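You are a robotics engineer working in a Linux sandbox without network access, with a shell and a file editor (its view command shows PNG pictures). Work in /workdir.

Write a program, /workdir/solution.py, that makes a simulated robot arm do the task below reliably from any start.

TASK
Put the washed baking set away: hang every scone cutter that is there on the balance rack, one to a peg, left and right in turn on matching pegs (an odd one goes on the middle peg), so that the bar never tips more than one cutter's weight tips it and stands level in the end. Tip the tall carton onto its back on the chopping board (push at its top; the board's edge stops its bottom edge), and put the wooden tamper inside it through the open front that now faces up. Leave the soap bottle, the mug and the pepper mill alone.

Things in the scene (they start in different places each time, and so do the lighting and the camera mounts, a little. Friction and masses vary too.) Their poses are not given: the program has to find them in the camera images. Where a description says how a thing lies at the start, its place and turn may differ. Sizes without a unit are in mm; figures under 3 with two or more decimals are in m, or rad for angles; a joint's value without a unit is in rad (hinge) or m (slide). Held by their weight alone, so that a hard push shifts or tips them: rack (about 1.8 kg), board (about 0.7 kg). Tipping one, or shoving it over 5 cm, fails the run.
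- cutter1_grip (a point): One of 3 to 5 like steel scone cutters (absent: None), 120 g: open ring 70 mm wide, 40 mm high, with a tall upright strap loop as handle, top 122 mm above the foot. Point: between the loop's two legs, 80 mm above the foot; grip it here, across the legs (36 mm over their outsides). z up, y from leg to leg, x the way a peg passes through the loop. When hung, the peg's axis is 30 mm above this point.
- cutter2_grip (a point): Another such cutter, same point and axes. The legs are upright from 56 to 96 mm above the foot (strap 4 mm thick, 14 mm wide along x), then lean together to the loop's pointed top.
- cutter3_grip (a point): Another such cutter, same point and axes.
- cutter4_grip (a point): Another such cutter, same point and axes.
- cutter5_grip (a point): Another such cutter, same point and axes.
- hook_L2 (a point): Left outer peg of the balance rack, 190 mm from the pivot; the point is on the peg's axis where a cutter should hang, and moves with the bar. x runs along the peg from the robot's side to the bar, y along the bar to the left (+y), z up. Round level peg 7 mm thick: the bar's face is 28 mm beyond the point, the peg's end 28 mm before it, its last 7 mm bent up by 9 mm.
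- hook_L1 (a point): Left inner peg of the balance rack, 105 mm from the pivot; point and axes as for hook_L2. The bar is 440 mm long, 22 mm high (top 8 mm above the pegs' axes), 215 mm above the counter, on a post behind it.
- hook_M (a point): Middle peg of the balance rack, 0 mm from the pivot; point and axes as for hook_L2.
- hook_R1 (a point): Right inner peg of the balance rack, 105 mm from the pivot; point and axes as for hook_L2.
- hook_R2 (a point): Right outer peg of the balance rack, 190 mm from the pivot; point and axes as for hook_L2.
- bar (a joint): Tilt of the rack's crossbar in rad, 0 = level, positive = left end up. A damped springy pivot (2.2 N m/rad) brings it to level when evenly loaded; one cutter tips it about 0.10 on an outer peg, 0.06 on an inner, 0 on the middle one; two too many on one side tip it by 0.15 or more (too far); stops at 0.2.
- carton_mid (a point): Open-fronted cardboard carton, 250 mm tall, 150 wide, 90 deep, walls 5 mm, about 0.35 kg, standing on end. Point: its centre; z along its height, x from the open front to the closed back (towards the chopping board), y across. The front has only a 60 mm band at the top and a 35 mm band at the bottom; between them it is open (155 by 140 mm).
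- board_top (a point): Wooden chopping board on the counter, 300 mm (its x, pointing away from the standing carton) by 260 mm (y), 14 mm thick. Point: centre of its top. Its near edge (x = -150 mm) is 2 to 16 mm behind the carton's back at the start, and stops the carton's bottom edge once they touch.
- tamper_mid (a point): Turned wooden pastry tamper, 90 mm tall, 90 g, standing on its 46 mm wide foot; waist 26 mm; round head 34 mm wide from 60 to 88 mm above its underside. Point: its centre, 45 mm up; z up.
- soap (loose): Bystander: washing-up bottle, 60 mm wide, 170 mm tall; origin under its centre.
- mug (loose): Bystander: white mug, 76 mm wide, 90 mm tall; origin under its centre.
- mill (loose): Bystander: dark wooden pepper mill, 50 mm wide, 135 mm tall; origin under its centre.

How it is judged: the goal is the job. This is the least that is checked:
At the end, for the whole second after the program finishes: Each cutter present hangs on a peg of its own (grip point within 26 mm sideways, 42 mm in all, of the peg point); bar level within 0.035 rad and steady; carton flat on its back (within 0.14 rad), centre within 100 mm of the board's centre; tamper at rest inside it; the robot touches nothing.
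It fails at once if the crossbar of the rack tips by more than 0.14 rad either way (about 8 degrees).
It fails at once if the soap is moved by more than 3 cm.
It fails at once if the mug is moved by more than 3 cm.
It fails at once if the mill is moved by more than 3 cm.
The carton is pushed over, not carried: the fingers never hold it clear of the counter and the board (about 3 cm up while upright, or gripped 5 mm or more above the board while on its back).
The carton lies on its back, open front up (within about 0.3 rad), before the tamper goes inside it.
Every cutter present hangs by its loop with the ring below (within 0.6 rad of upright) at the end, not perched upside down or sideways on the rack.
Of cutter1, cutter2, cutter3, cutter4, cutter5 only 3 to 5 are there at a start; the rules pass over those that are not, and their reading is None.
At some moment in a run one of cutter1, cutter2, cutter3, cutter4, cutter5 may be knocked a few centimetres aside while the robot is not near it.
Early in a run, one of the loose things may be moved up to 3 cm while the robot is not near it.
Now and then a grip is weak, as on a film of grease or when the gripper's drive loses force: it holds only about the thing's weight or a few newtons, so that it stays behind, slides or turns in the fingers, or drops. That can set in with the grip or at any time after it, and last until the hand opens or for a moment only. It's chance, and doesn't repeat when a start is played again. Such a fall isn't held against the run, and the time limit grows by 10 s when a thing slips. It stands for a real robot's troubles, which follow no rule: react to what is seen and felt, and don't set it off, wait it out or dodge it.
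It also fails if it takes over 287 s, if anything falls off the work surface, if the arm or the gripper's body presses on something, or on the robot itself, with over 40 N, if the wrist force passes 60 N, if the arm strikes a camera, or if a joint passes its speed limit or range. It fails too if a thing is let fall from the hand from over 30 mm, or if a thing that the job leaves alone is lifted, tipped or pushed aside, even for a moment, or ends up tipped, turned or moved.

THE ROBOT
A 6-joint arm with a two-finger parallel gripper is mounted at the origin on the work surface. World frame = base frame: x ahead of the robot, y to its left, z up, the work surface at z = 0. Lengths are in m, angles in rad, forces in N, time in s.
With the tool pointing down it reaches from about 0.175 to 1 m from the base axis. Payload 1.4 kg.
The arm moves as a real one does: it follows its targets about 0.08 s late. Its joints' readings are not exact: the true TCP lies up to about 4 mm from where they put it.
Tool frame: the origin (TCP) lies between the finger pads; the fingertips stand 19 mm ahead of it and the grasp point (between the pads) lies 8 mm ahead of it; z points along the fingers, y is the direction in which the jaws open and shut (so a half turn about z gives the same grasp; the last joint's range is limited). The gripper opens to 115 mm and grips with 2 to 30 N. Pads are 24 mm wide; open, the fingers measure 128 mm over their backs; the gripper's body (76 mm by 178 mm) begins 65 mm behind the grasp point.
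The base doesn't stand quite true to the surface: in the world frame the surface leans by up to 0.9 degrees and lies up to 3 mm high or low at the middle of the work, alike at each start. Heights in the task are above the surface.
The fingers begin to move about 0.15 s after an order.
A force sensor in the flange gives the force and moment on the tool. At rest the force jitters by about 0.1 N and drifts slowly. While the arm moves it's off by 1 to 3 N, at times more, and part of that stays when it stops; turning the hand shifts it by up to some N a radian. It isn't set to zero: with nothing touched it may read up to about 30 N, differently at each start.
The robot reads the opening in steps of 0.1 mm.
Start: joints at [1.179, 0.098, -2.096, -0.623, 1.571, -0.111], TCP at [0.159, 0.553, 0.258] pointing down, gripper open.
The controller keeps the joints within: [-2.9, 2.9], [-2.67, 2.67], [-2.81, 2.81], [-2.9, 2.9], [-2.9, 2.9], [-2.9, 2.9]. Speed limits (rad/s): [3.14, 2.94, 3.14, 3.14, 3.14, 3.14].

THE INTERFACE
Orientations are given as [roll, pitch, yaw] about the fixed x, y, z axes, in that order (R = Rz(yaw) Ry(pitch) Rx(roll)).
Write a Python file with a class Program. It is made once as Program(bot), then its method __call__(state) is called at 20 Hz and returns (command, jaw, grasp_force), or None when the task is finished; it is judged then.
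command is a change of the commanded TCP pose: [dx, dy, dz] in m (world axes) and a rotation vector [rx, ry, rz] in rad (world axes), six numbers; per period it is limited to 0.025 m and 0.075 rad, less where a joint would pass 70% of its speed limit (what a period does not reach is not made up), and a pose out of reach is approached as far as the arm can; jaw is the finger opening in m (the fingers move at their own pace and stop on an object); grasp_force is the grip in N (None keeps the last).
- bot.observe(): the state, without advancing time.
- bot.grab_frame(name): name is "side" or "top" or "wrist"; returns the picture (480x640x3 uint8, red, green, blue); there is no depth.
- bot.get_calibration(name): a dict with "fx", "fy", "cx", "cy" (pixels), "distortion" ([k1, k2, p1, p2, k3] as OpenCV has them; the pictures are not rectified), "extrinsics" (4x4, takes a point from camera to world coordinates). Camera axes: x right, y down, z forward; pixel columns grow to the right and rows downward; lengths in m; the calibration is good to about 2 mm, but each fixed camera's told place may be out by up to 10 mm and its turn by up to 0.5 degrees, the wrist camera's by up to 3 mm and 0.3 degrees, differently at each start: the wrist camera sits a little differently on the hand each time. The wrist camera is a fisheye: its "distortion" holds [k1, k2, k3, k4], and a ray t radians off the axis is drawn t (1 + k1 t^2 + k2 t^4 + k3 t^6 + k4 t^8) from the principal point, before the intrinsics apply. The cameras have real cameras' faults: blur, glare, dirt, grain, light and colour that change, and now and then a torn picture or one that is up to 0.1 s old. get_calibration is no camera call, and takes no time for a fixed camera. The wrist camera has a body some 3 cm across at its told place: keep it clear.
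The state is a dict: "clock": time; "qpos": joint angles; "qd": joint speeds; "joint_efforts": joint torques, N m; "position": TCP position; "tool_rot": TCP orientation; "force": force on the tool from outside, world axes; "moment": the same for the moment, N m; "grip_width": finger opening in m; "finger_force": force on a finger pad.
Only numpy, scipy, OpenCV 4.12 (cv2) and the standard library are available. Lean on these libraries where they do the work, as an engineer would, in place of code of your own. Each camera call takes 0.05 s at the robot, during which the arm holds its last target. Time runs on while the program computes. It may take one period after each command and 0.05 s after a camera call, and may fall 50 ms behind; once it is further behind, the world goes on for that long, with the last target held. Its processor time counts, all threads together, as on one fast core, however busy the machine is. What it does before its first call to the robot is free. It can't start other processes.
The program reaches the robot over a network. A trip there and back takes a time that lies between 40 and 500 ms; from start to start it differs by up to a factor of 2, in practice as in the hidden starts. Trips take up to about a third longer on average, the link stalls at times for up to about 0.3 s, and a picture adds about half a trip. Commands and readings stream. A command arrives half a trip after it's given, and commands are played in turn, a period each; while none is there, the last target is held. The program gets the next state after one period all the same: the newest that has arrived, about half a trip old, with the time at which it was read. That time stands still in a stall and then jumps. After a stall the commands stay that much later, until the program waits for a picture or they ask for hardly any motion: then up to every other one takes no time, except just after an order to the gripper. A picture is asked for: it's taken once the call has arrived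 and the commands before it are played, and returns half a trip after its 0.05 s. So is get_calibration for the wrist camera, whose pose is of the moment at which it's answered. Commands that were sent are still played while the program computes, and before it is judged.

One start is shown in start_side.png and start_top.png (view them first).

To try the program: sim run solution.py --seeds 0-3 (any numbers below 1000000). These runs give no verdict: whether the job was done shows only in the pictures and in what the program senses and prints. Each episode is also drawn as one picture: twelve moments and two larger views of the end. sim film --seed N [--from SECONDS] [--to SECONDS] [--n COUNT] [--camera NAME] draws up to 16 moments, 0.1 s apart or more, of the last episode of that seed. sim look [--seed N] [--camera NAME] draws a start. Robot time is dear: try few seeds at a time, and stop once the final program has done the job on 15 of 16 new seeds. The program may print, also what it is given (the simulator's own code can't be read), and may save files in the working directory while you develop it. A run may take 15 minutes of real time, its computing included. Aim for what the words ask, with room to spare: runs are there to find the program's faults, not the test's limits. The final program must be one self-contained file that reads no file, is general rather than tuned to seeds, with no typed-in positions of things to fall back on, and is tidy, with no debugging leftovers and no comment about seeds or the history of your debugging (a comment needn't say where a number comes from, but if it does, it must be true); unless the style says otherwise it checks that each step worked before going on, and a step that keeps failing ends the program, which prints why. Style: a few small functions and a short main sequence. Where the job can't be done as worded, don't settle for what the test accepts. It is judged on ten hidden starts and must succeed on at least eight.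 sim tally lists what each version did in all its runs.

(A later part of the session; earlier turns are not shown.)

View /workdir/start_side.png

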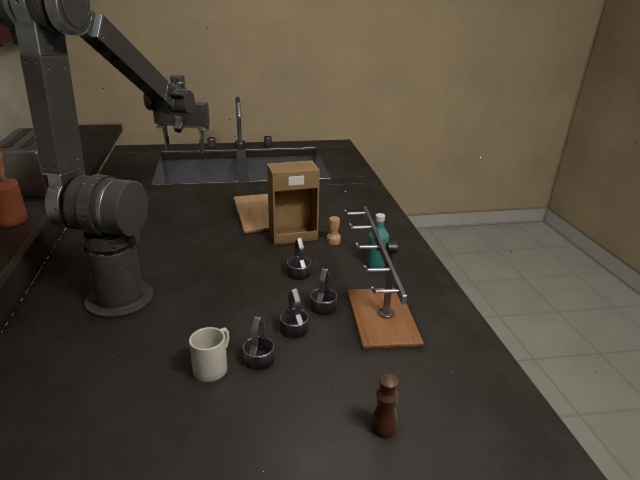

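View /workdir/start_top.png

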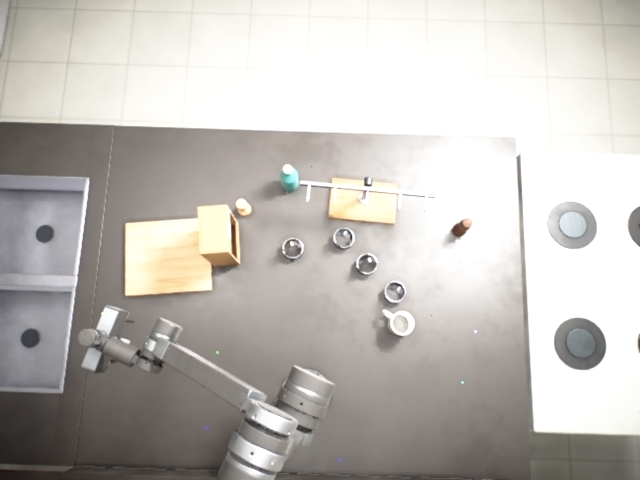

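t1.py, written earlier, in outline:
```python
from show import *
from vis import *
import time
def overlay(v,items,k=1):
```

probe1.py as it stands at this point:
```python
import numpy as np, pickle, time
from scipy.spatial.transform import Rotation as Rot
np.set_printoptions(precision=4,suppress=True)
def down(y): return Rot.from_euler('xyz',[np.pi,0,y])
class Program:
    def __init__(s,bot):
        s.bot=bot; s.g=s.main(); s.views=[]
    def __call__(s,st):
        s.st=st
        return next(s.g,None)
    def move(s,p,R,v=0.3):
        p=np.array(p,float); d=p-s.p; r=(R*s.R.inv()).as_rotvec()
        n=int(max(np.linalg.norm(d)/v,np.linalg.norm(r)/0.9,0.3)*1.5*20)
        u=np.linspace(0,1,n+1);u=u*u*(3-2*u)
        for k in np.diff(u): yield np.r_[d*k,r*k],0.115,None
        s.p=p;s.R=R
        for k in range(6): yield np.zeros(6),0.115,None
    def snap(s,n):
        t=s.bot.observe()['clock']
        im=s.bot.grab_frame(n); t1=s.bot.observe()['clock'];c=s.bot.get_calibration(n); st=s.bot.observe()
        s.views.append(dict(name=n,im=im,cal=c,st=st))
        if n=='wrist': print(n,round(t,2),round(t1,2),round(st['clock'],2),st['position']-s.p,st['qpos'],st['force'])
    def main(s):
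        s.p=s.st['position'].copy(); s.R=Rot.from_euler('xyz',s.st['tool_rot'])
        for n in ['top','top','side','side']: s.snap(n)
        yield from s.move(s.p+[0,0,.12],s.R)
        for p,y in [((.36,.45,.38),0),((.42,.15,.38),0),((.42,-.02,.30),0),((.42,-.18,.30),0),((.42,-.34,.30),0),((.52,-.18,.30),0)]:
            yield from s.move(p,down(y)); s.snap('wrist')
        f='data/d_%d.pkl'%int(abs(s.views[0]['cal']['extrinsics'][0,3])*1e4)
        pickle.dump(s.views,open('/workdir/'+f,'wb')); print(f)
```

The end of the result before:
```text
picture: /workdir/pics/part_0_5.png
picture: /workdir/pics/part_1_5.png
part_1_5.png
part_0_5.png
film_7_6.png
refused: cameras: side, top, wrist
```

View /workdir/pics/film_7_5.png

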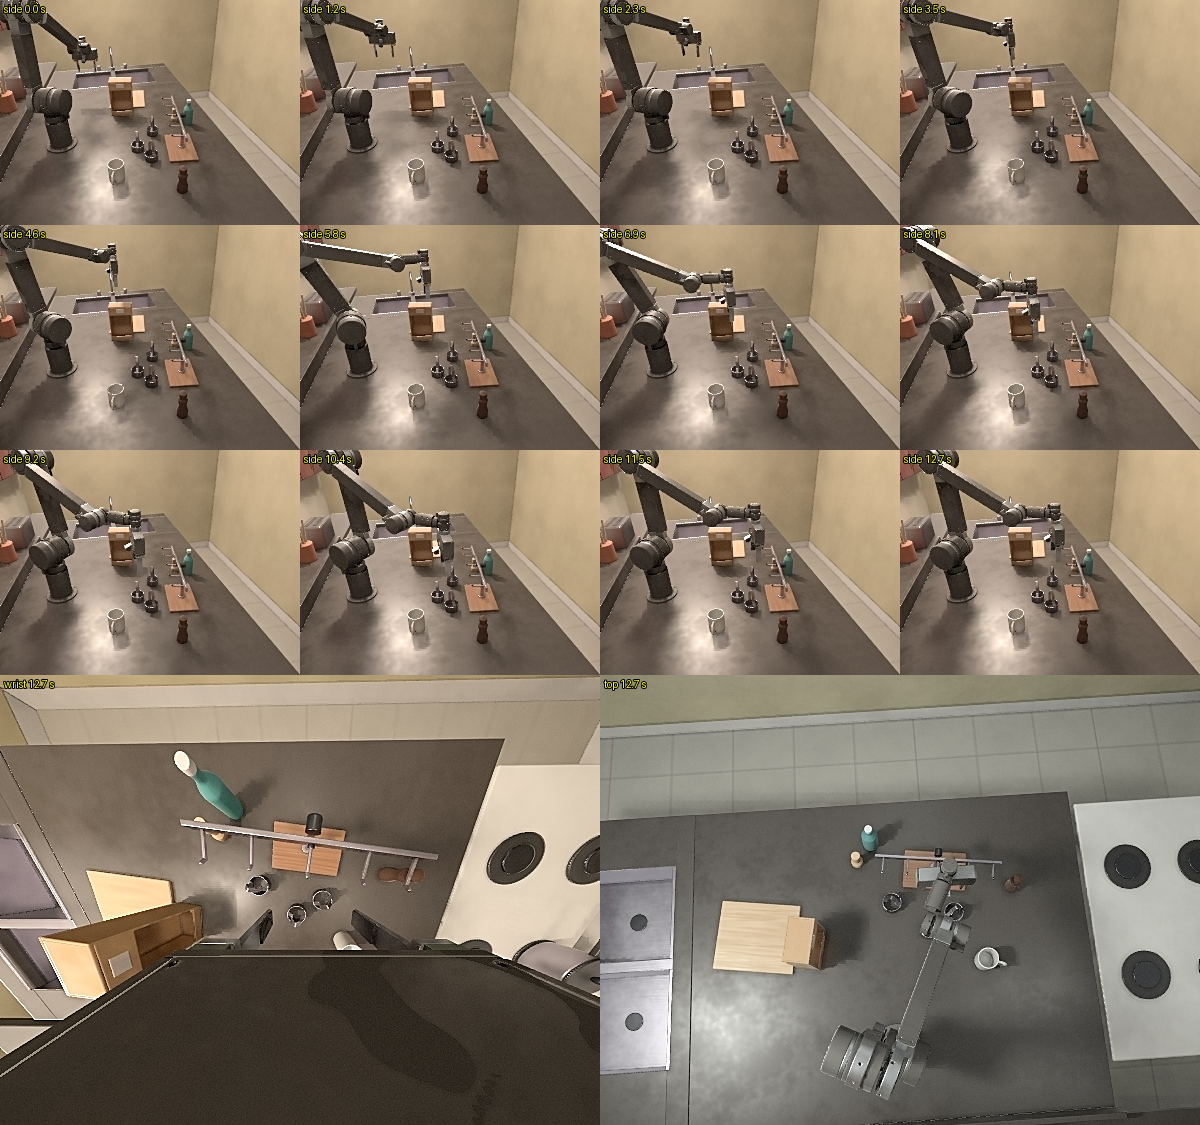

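```bash
cd /workdir; python3 - <<'EOF'
s=open('probe1.py').read()
a=s.index("        for n in ['top','top'")
s=s[:a]+'''        yield from s.move(s.p+[0,0,.12],s.R)
        yield from s.move((.45,0,.4),down(0),.4)
        for p,y,pt in [((.40,-.5,.35),0,0),((.40,-.5,.35),np.pi/2,0),((.5,-.5,.35),0,.7),((.45,-.1,.35),0,.7),((.45,-.1,.35),.7,.7)]:
            yield from s.move(p,down(y)*Rot.from_euler('y',pt)); s.snap('side'); s.snap('wrist');s.snap('top')
        pickle.dump(s.views,open('/workdir/data/hand.pkl','wb'))
'''
open('probe2.py','w').write(s)
EOF
sim run probe2.py --seeds 5
cat > t3.py <<'EOF'
from t1 import *
D=pickle.load(open('data/hand.pkl','rb'))
out=[]
for i in (0,3,6,9):
    d=D[i];v=View(d['im'],d['cal']);h=np.r_[d['st']['position'],d['st']['tool_rot']]
    k=4;im=cv2.resize(v.image,None,fx=k,fy=k,interpolation=cv2.INTER_CUBIC)
    im=(255*(im/255.)**.7).astype(np.uint8)
    for z in np.arange(0,-.26,-.05):
        for u in np.arange(-.15,.11,.05):
            p=[u,0,z] if i!=3 else [0,u,z]
            cv2.circle(im,tuple(((v.project(to_world(h,p))+.5)*k).astype(int).tolist()),3,(255,0,0) if abs(u)>.01 else (0,255,0),-1)
    c=(v.project(to_world(h,[-.03,0,-.12]))*k).astype(int)
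    im=cv2.copyMakeBorder(im,450,450,450,450,0)
    out.append(im[c[1]:c[1]+900,c[0]:c[0]+900])
mont(out,2,'a.png')
EOF
python3 t3.py
```

View /workdir/a.png

```text
seed 5: ran (19.37 s)
  peaks (forces smoothed over 0.04 s; joint_speed as a share of its limit): {'wrist_N': 2.34, 'joint_speed': 0.37}
  printed:
    wrist 6.41 6.53 6.58 [-0.      0.0001  0.0001] [-0.9961  0.13   -1.8211 -0.3807  1.5712 -0.9961] [  7.8622 -17.1192  -2.8474]
    wrist 9.71 9.83 9.87 [0.     0.0001 0.0003] [-0.9961  0.13   -1.8206 -0.3798  1.5712 -2.5669] [  2.3925 -16.3409  -2.3754]
    wrist 13.21 13.33 13.38 [ 0.0001  0.     -0.0002] [-1.0287  0.2623 -1.9521 -1.0534  2.1557 -0.9034] [  1.7484 -17.8915  -3.2774]
    wrist 15.93 16.05 16.08 [-0.0001  0.0003 -0.0001] [-0.4861 -0.3124 -2.6059 -1.363   1.8767 -0.384 ] [  1.9573 -18.153   -2.5935]
    wrist 17.77 17.88 17.93 [-0.     -0.0001  0.0002] [-0.6311 -0.3771 -2.4572 -0.7077  2.2473 -1.2607] [  1.0443 -20.6799  -3.435 ]
seed 5 drawn, picture: /workdir/pics/film_8_5.png
1 run
```

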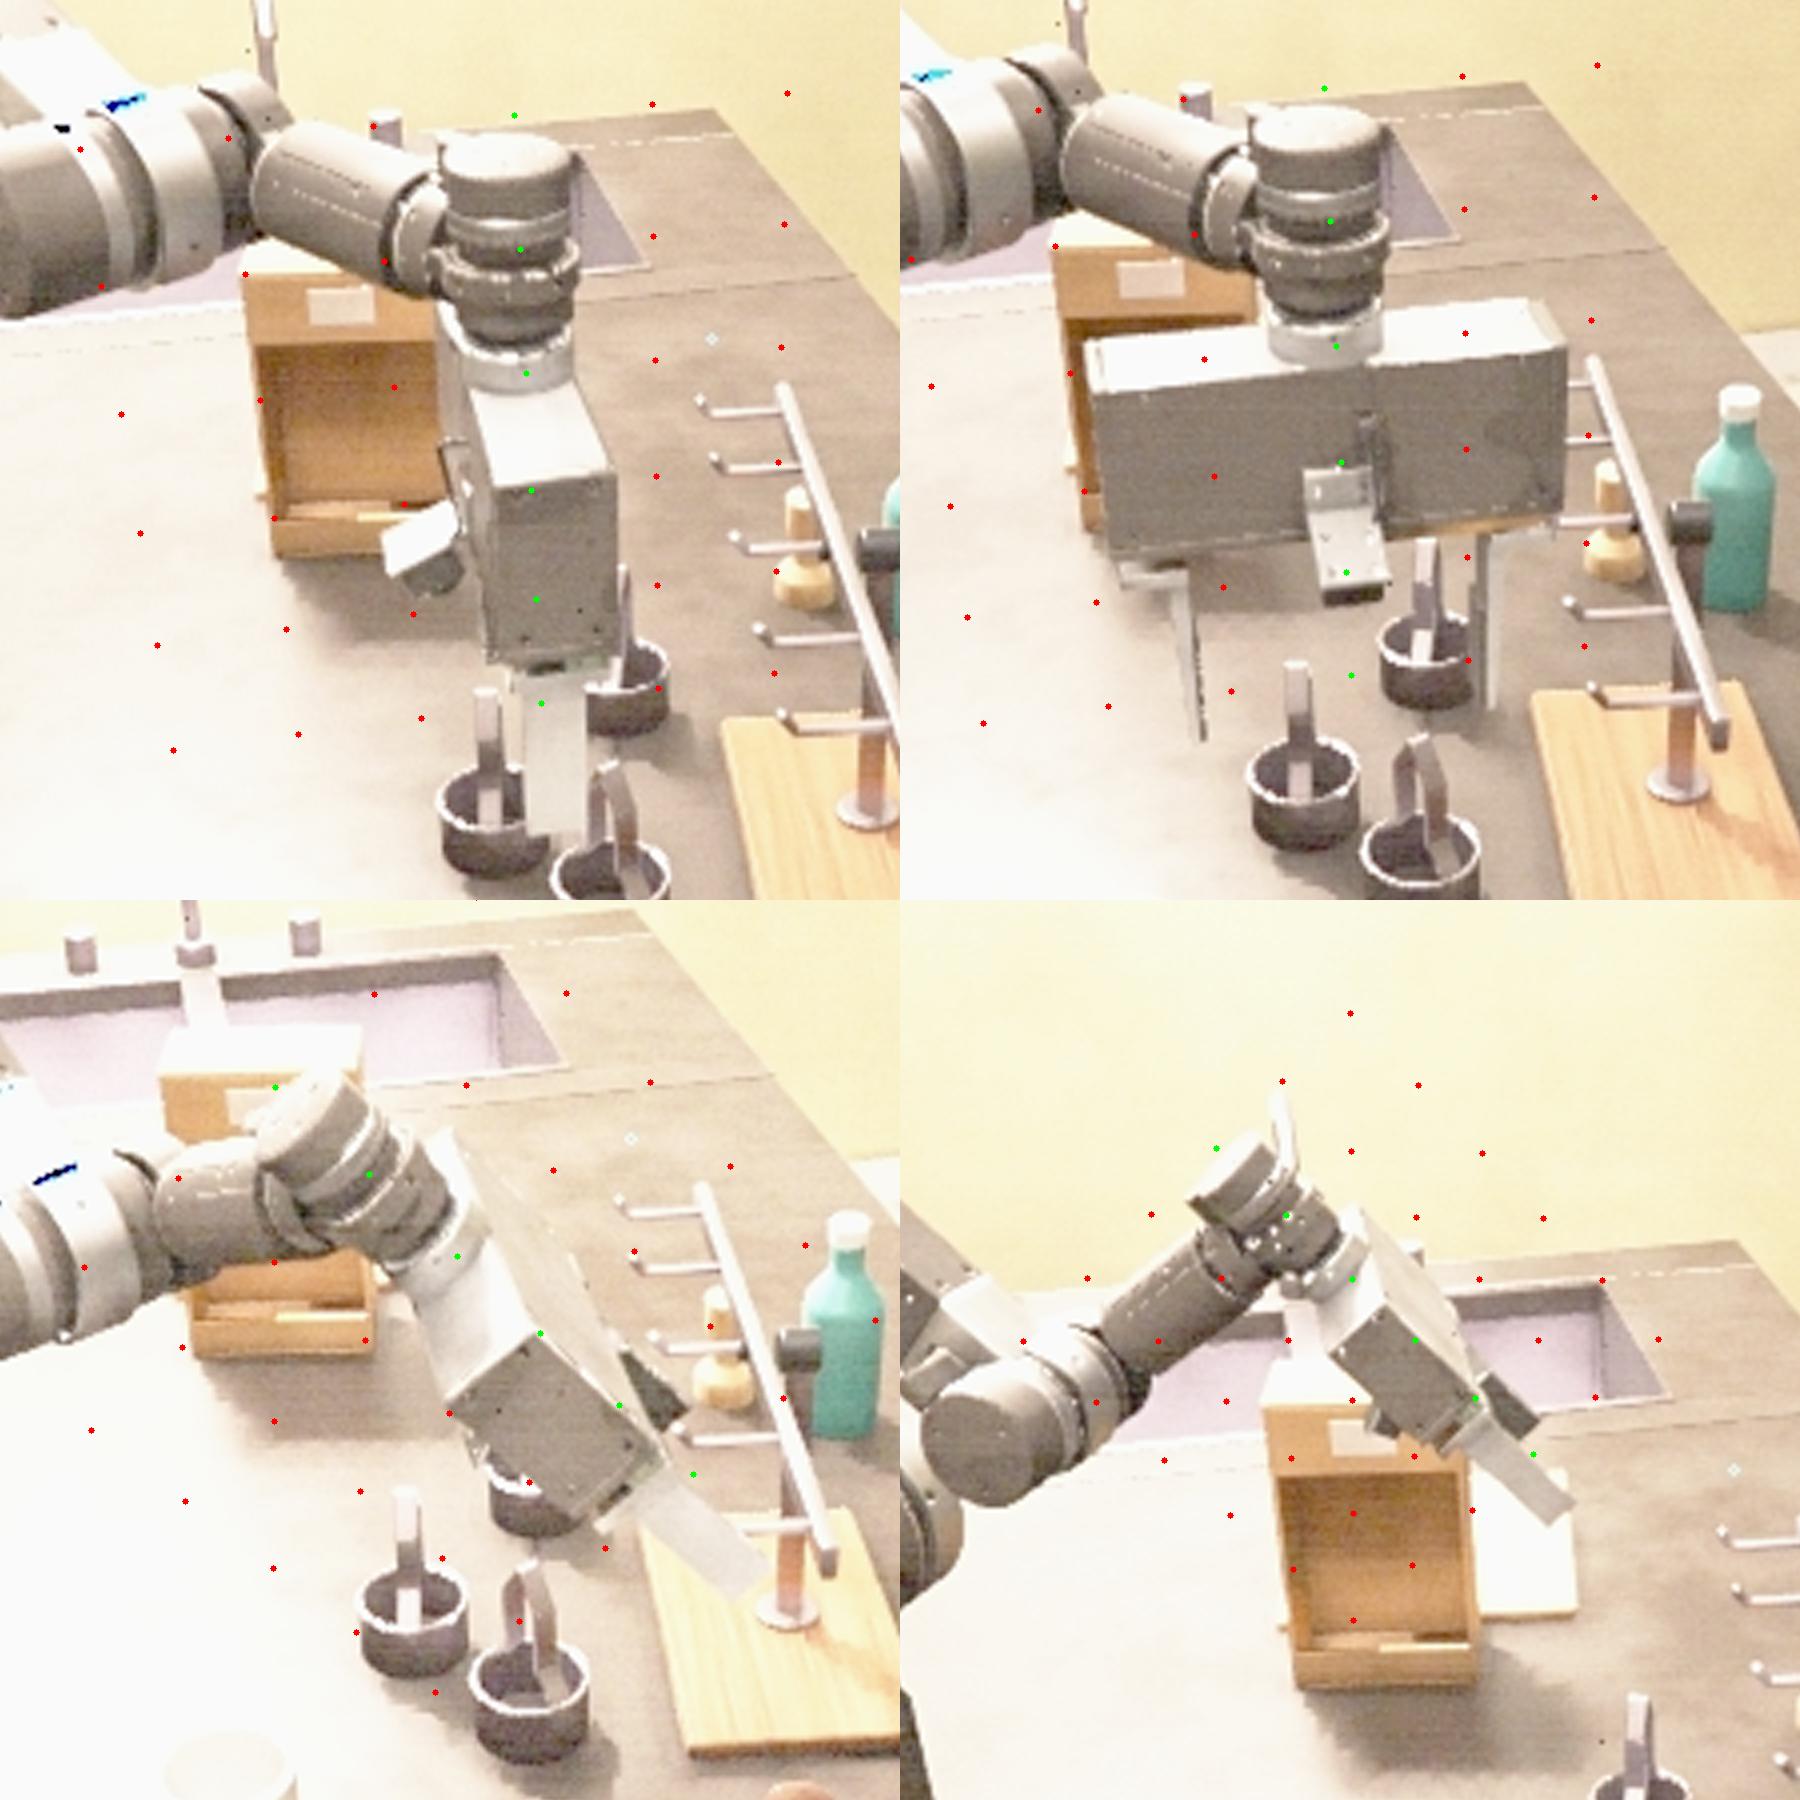

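```bash
cd /workdir; cat > fk.py <<'EOF'
from t1 import *
from scipy.optimize import least_squares
S=[d['st'] for d in pickle.load(open('data/hand.pkl','rb'))+load(1)]
def fk(q,p):
    d1,a1,a2,a3,off,a4,d6,e=p
    R1=Rot.from_euler('z',q[0])
    R2=R1*Rot.from_euler('y',q[1]); R3=R2*Rot.from_euler('y',-q[2]); R4=R3*Rot.from_euler('y',q[3])
    sh=R1.apply([a1,off,d1]); el=sh+R2.apply([0,0,a2]); w4=el+R3.apply([0,0,a3]); w5=w4+R4.apply([e,0,a4])
    R5=R4*Rot.from_euler('z',q[4]-np.pi/2)
    return w5+R5.apply([d6,0,0]),R5.apply([1,0,0]),(sh,el,w4,w5)
r=least_squares(lambda p:np.concatenate([fk(s['qpos'],p)[0]-s['position'] for s in S]),[.3,0,.45,.45,.06,.15,.2,0])
print(r.x,np.abs(r.fun).max())
for s in S[::3]: print(fk(s['qpos'],r.x)[1],Rot.from_euler('xyz',s['tool_rot']).apply([0,0,1]))
for pos in [(.36,-.1),(.42,0),(.48,0),(.5,-.45),(.55,-.1)]:
  for yaw in (-.7,0,.7):
    o=[]
    for pt in (0,.3,.6,.8,1.):
        z=(Rot.from_euler('xyz',[np.pi,0,yaw])*Rot.from_euler('y',pt)).apply([0,0,1])
        f=lambda q:np.r_[fk(q,r.x)[0]-[*pos,.088],fk(q,r.x)[1]-z]
        q=least_squares(f,[0,.2,-2.3,-1,1.57]).x
        o+=[q[2],fk(q,r.x)[2][2][2]]
    print(pos,yaw,np.round(o,2))
EOF
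python3 fk.py
```

```text
[ 0.277  -0.      0.4344  0.4439  0.0639  0.1684  0.1929  0.    ] 2.869898763080414e-11
[ 0.0005  0.     -1.    ] [ 0.0005  0.     -1.    ]
[ 0.0004  0.0002 -1.    ] [ 0.0004  0.0002 -1.    ]
[ 0.6444  0.0001 -0.7647] [ 0.6444  0.0001 -0.7647]
[ 0.6443  0.0002 -0.7648] [ 0.6443  0.0002 -0.7648]
[ 0.4937  0.4146 -0.7645] [ 0.4937  0.4146 -0.7645]
[-0.0002 -0.0004 -1.    ] [-0.0002 -0.0004 -1.    ]
[-0.0001 -0.0003 -1.    ] [-0.0001 -0.0003 -1.    ]
[ 0.0004 -0.     -1.    ] [ 0.0004 -0.     -1.    ]
[ 0.0011 -0.0001 -1.    ] [ 0.0011 -0.0001 -1.    ]
(0.36, -0.1) -0.7 [-2.68  0.28 -2.77  0.22 -2.74  0.16 -2.66  0.11 -2.55  0.05]
(0.36, -0.1) 0 [-2.68  0.28 -2.78  0.23 -2.77  0.17 -2.71  0.12 -2.6   0.07]
(0.36, -0.1) 0.7 [-2.68  0.28 -2.75  0.26 -2.78  0.23 -2.79  0.22 -2.79  0.21]
(0.42, 0) -0.7 [-2.57  0.28 -2.65  0.23 -2.64  0.17 -2.59  0.12 -2.49  0.07]
(0.42, 0) 0 [-2.57  0.28 -2.67  0.22 -2.67  0.15 -2.6   0.1  -2.51  0.05]
(0.42, 0) 0.7 [-2.57  0.28 -2.66  0.24 -2.7   0.2  -2.68  0.16 -2.63  0.12]
(0.48, 0) -0.7 [-2.43  0.28 -2.51  0.23 -2.52  0.17 -2.47  0.12 -2.38  0.07]
(0.48, 0) 0 [-2.43  0.28 -2.53  0.22 -2.55  0.15 -2.5   0.1  -2.41  0.05]
(0.48, 0) 0.7 [-2.43  0.28 -2.52  0.24 -2.56  0.19 -2.54  0.15 -2.49  0.1 ]
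(0.5, -0.45) -0.7 [-1.93  0.28 -2.05  0.22 -2.1   0.15 -2.07  0.1  -2.01  0.05]
(0.5, -0.45) 0 [-1.93  0.28 -2.03  0.24 -2.08  0.19 -2.07  0.14 -2.02  0.09]
(0.5, -0.45) 0.7 [-1.93  0.28 -1.94  0.27 -1.94  0.26 -1.93  0.25 -1.91  0.24]
(0.55, -0.1) -0.7 [-2.23  0.28 -2.33  0.23 -2.35  0.16 -2.31  0.11 -2.23  0.06]
(0.55, -0.1) 0 [-2.23  0.28 -2.34  0.22 -2.37  0.16 -2.34  0.11 -2.27  0.05]
(0.55, -0.1) 0.7 [-2.23  0.28 -2.31  0.25 -2.35  0.2  -2.35  0.17 -2.32  0.12]
```

```bash
cd /workdir; cat > t4.py <<'EOF'
from t1 import *
from scipy.ndimage import maximum_filter
X,Y=np.meshgrid(np.arange(.95,.15,-.005),np.arange(.7,-.7,-.005),indexing='ij')
def peaks(H,n):
    i=np.argwhere(H==maximum_filter(H,13)); v=H[tuple(i.T)];o=np.argsort(-v)[:n]
    return np.array([(X[tuple(i[k])],Y[tuple(i[k])],v[k]) for k in o])
def blobs(W,mix,zs,size):
    L=[]
    for v in W:
        t=np.log(blur(v.image.astype(np.float32),1)+10)@np.float32(mix)
        t=t-cv2.morphologyEx(t,cv2.MORPH_OPEN,np.ones((size,size)))
        t[v.clear==0]=np.nan
        for z in zs: L.append(cv2.remap(t,v.project(np.dstack([X,Y,X*0+z])),None,1,borderValue=np.nan))
    L=np.array(L); ok=~np.isnan(L)
    return blur(np.sqrt(np.nan_to_num(L).clip(0)).sum(0)/(ok.sum(0)+2),1)
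out=[];o2=[]
for s in ids:
    V=views(s);W=V[4:];t=time.process_time()
    Hs=[blobs(W,(1.3,.2,-1),(.015,.045,.08),41),blobs(W,(-1,1,0),(.03,.07,.11),61),blobs(W,(1,-1,0),(.02,.07,.12),41)]
    print(s,time.process_time()-t)
    for H in Hs: print(peaks(H,4).round(3).tolist())
    it=[]
    for x,y,h in peaks(Hs[0],4):
        Wn=sorted(W,key=lambda v:np.linalg.norm(v.eye[:2]-[x,y]))[:4]
        p,sc=fit(tamper_model,Wn,[x,y,0,0,0,0],[.015,.015,.006,0,0,0],blurs=(2,1.2,.7),first=200); print('   tamper',p[:3],sc); it.append((sc,p))
    p=max(it,key=lambda a:a[0])[1]
    for v in W[1:4]:
        c=(v.project(p[:3]+[0,0,.045])*5).astype(int); o2.append(cv2.copyMakeBorder(overlay(v,[(tamper_model,p)],5),150,150,150,150,0)[c[1]:c[1]+300,c[0]:c[0]+300])
    out+=[np.clip(a*255,0,255).astype(np.uint8)[...,None].repeat(3,2) for a in Hs]
mont([cv2.resize(o,None,fx=2,fy=2) for o in out],3,'a.png');mont(o2,6,'b.png')
EOF
OMP_NUM_THREADS=1 python3 -W ignore t4.py
```

View /workdir/a.png

View /workdir/b.png

```text
1 0.14145817700000002
[[0.665, 0.07, 0.798], [0.555, -0.24, 0.765], [0.645, -0.24, 0.655], [0.95, 0.025, 0.571]]
[[0.875, 0.025, 0.701], [0.585, -0.37, 0.377], [0.615, -0.24, 0.377], [0.375, 0.305, 0.332]]
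[[0.56, -0.245, 0.49], [0.405, 0.325, 0.427], [0.395, 0.38, 0.402], [0.65, -0.245, 0.386]]
   tamper [ 0.6698  0.0638 -0.0019] 0.57140213
   tamper [ 0.5625 -0.2345  0.0075] 0.081999466
   tamper [ 0.6241 -0.2597  0.007 ] 0.15888496
   tamper [0.9633 0.0125 0.0083] 0.04610464
2 0.15601801000000004
[[0.595, -0.255, 0.768], [0.63, -0.155, 0.633], [0.5, -0.285, 0.632], [0.185, -0.405, 0.609]]
[[0.775, 0.07, 0.608], [0.65, -0.27, 0.287], [0.595, -0.39, 0.287], [0.53, -0.155, 0.252]]
[[0.595, -0.25, 0.456], [0.63, -0.155, 0.346], [0.615, -0.51, 0.323], [0.67, 0.16, 0.28]]
   tamper [ 0.6016 -0.276   0.0054] 0.06517837
   tamper [ 0.6404 -0.168  -0.0011] 0.09687099
   tamper [ 0.492  -0.2889  0.0111] 0.174429
   tamper [ 0.1666 -0.4103  0.0024] 0.09597617
3 0.14459127399999994
[[0.64, -0.11, 0.713], [0.6, 0.195, 0.668], [0.555, -0.48, 0.65], [0.315, -0.315, 0.623]]
[[0.84, 0.08, 0.587], [0.56, 0.17, 0.369], [0.605, -0.695, 0.362], [0.685, -0.695, 0.306]]
[[0.555, -0.47, 0.495], [0.705, -0.105, 0.375], [0.595, 0.185, 0.317], [0.825, 0.07, 0.281]]
   tamper [ 0.6461 -0.0883 -0.0012] 0.054472074
   tamper [ 0.6079  0.1887 -0.0036] 0.55277306
   tamper [ 0.5541 -0.4836  0.0031] 0.23039177
   tamper [ 0.2999 -0.3221 -0.0015] 0.23149802
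4 0.14643399400000012
[[0.58, 0.135, 0.748], [0.6, -0.225, 0.674], [0.66, -0.28, 0.63], [0.68, -0.23, 0.599]]
[[0.795, 0.065, 0.674], [0.95, -0.5, 0.336], [0.535, 0.1, 0.309], [0.54, 0.15, 0.306]]
[[0.6, -0.46, 0.423], [0.605, -0.495, 0.415], [0.66, -0.23, 0.373], [0.61, -0.23, 0.319]]
   tamper [ 0.5804  0.133  -0.0055] 0.6027366
   tamper [ 0.5895 -0.228   0.0083] 0.081880175
   tamper [ 0.652  -0.2747  0.0011] 0.10253529
   tamper [ 0.6567 -0.2315  0.0033] 0.14246562
5 0.15152305099999985
[[0.72, 0.11, 0.706], [0.61, -0.18, 0.692], [0.69, -0.2, 0.626], [0.575, -0.47, 0.612]]
[[0.8, 0.07, 0.669], [0.635, -0.695, 0.362], [0.69, -0.695, 0.343], [0.65, -0.185, 0.336]]
[[0.575, -0.48, 0.474], [0.6, -0.175, 0.387], [0.685, -0.205, 0.359], [0.31, 0.325, 0.347]]
   tamper [ 0.7139  0.1134 -0.0038] 0.46466523
   tamper [ 0.6075 -0.1732  0.0002] 0.06756832
   tamper [ 0.6711 -0.1927  0.0045] 0.08332177
   tamper [ 0.5756 -0.4746 -0.0006] 0.21892586
6 0.1374116169999997
[[0.605, 0.25, 0.707], [0.59, -0.15, 0.645], [0.225, -0.385, 0.595], [0.525, 0.295, 0.573]]
[[0.835, -0.01, 0.654], [0.54, 0.225, 0.371], [0.64, -0.16, 0.324], [0.535, -0.055, 0.314]]
[[0.585, -0.515, 0.399], [0.595, -0.55, 0.397], [0.6, 0.235, 0.369], [0.675, -0.145, 0.358]]
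   tamper [ 0.6075  0.2479 -0.0025] 0.4853551
   tamper [ 0.5879 -0.1413  0.0085] 0.07529596
   tamper [ 0.2492 -0.3739 -0.0011] 0.07056885
   tamper [0.5177 0.3049 0.008 ] 0.10434084
```

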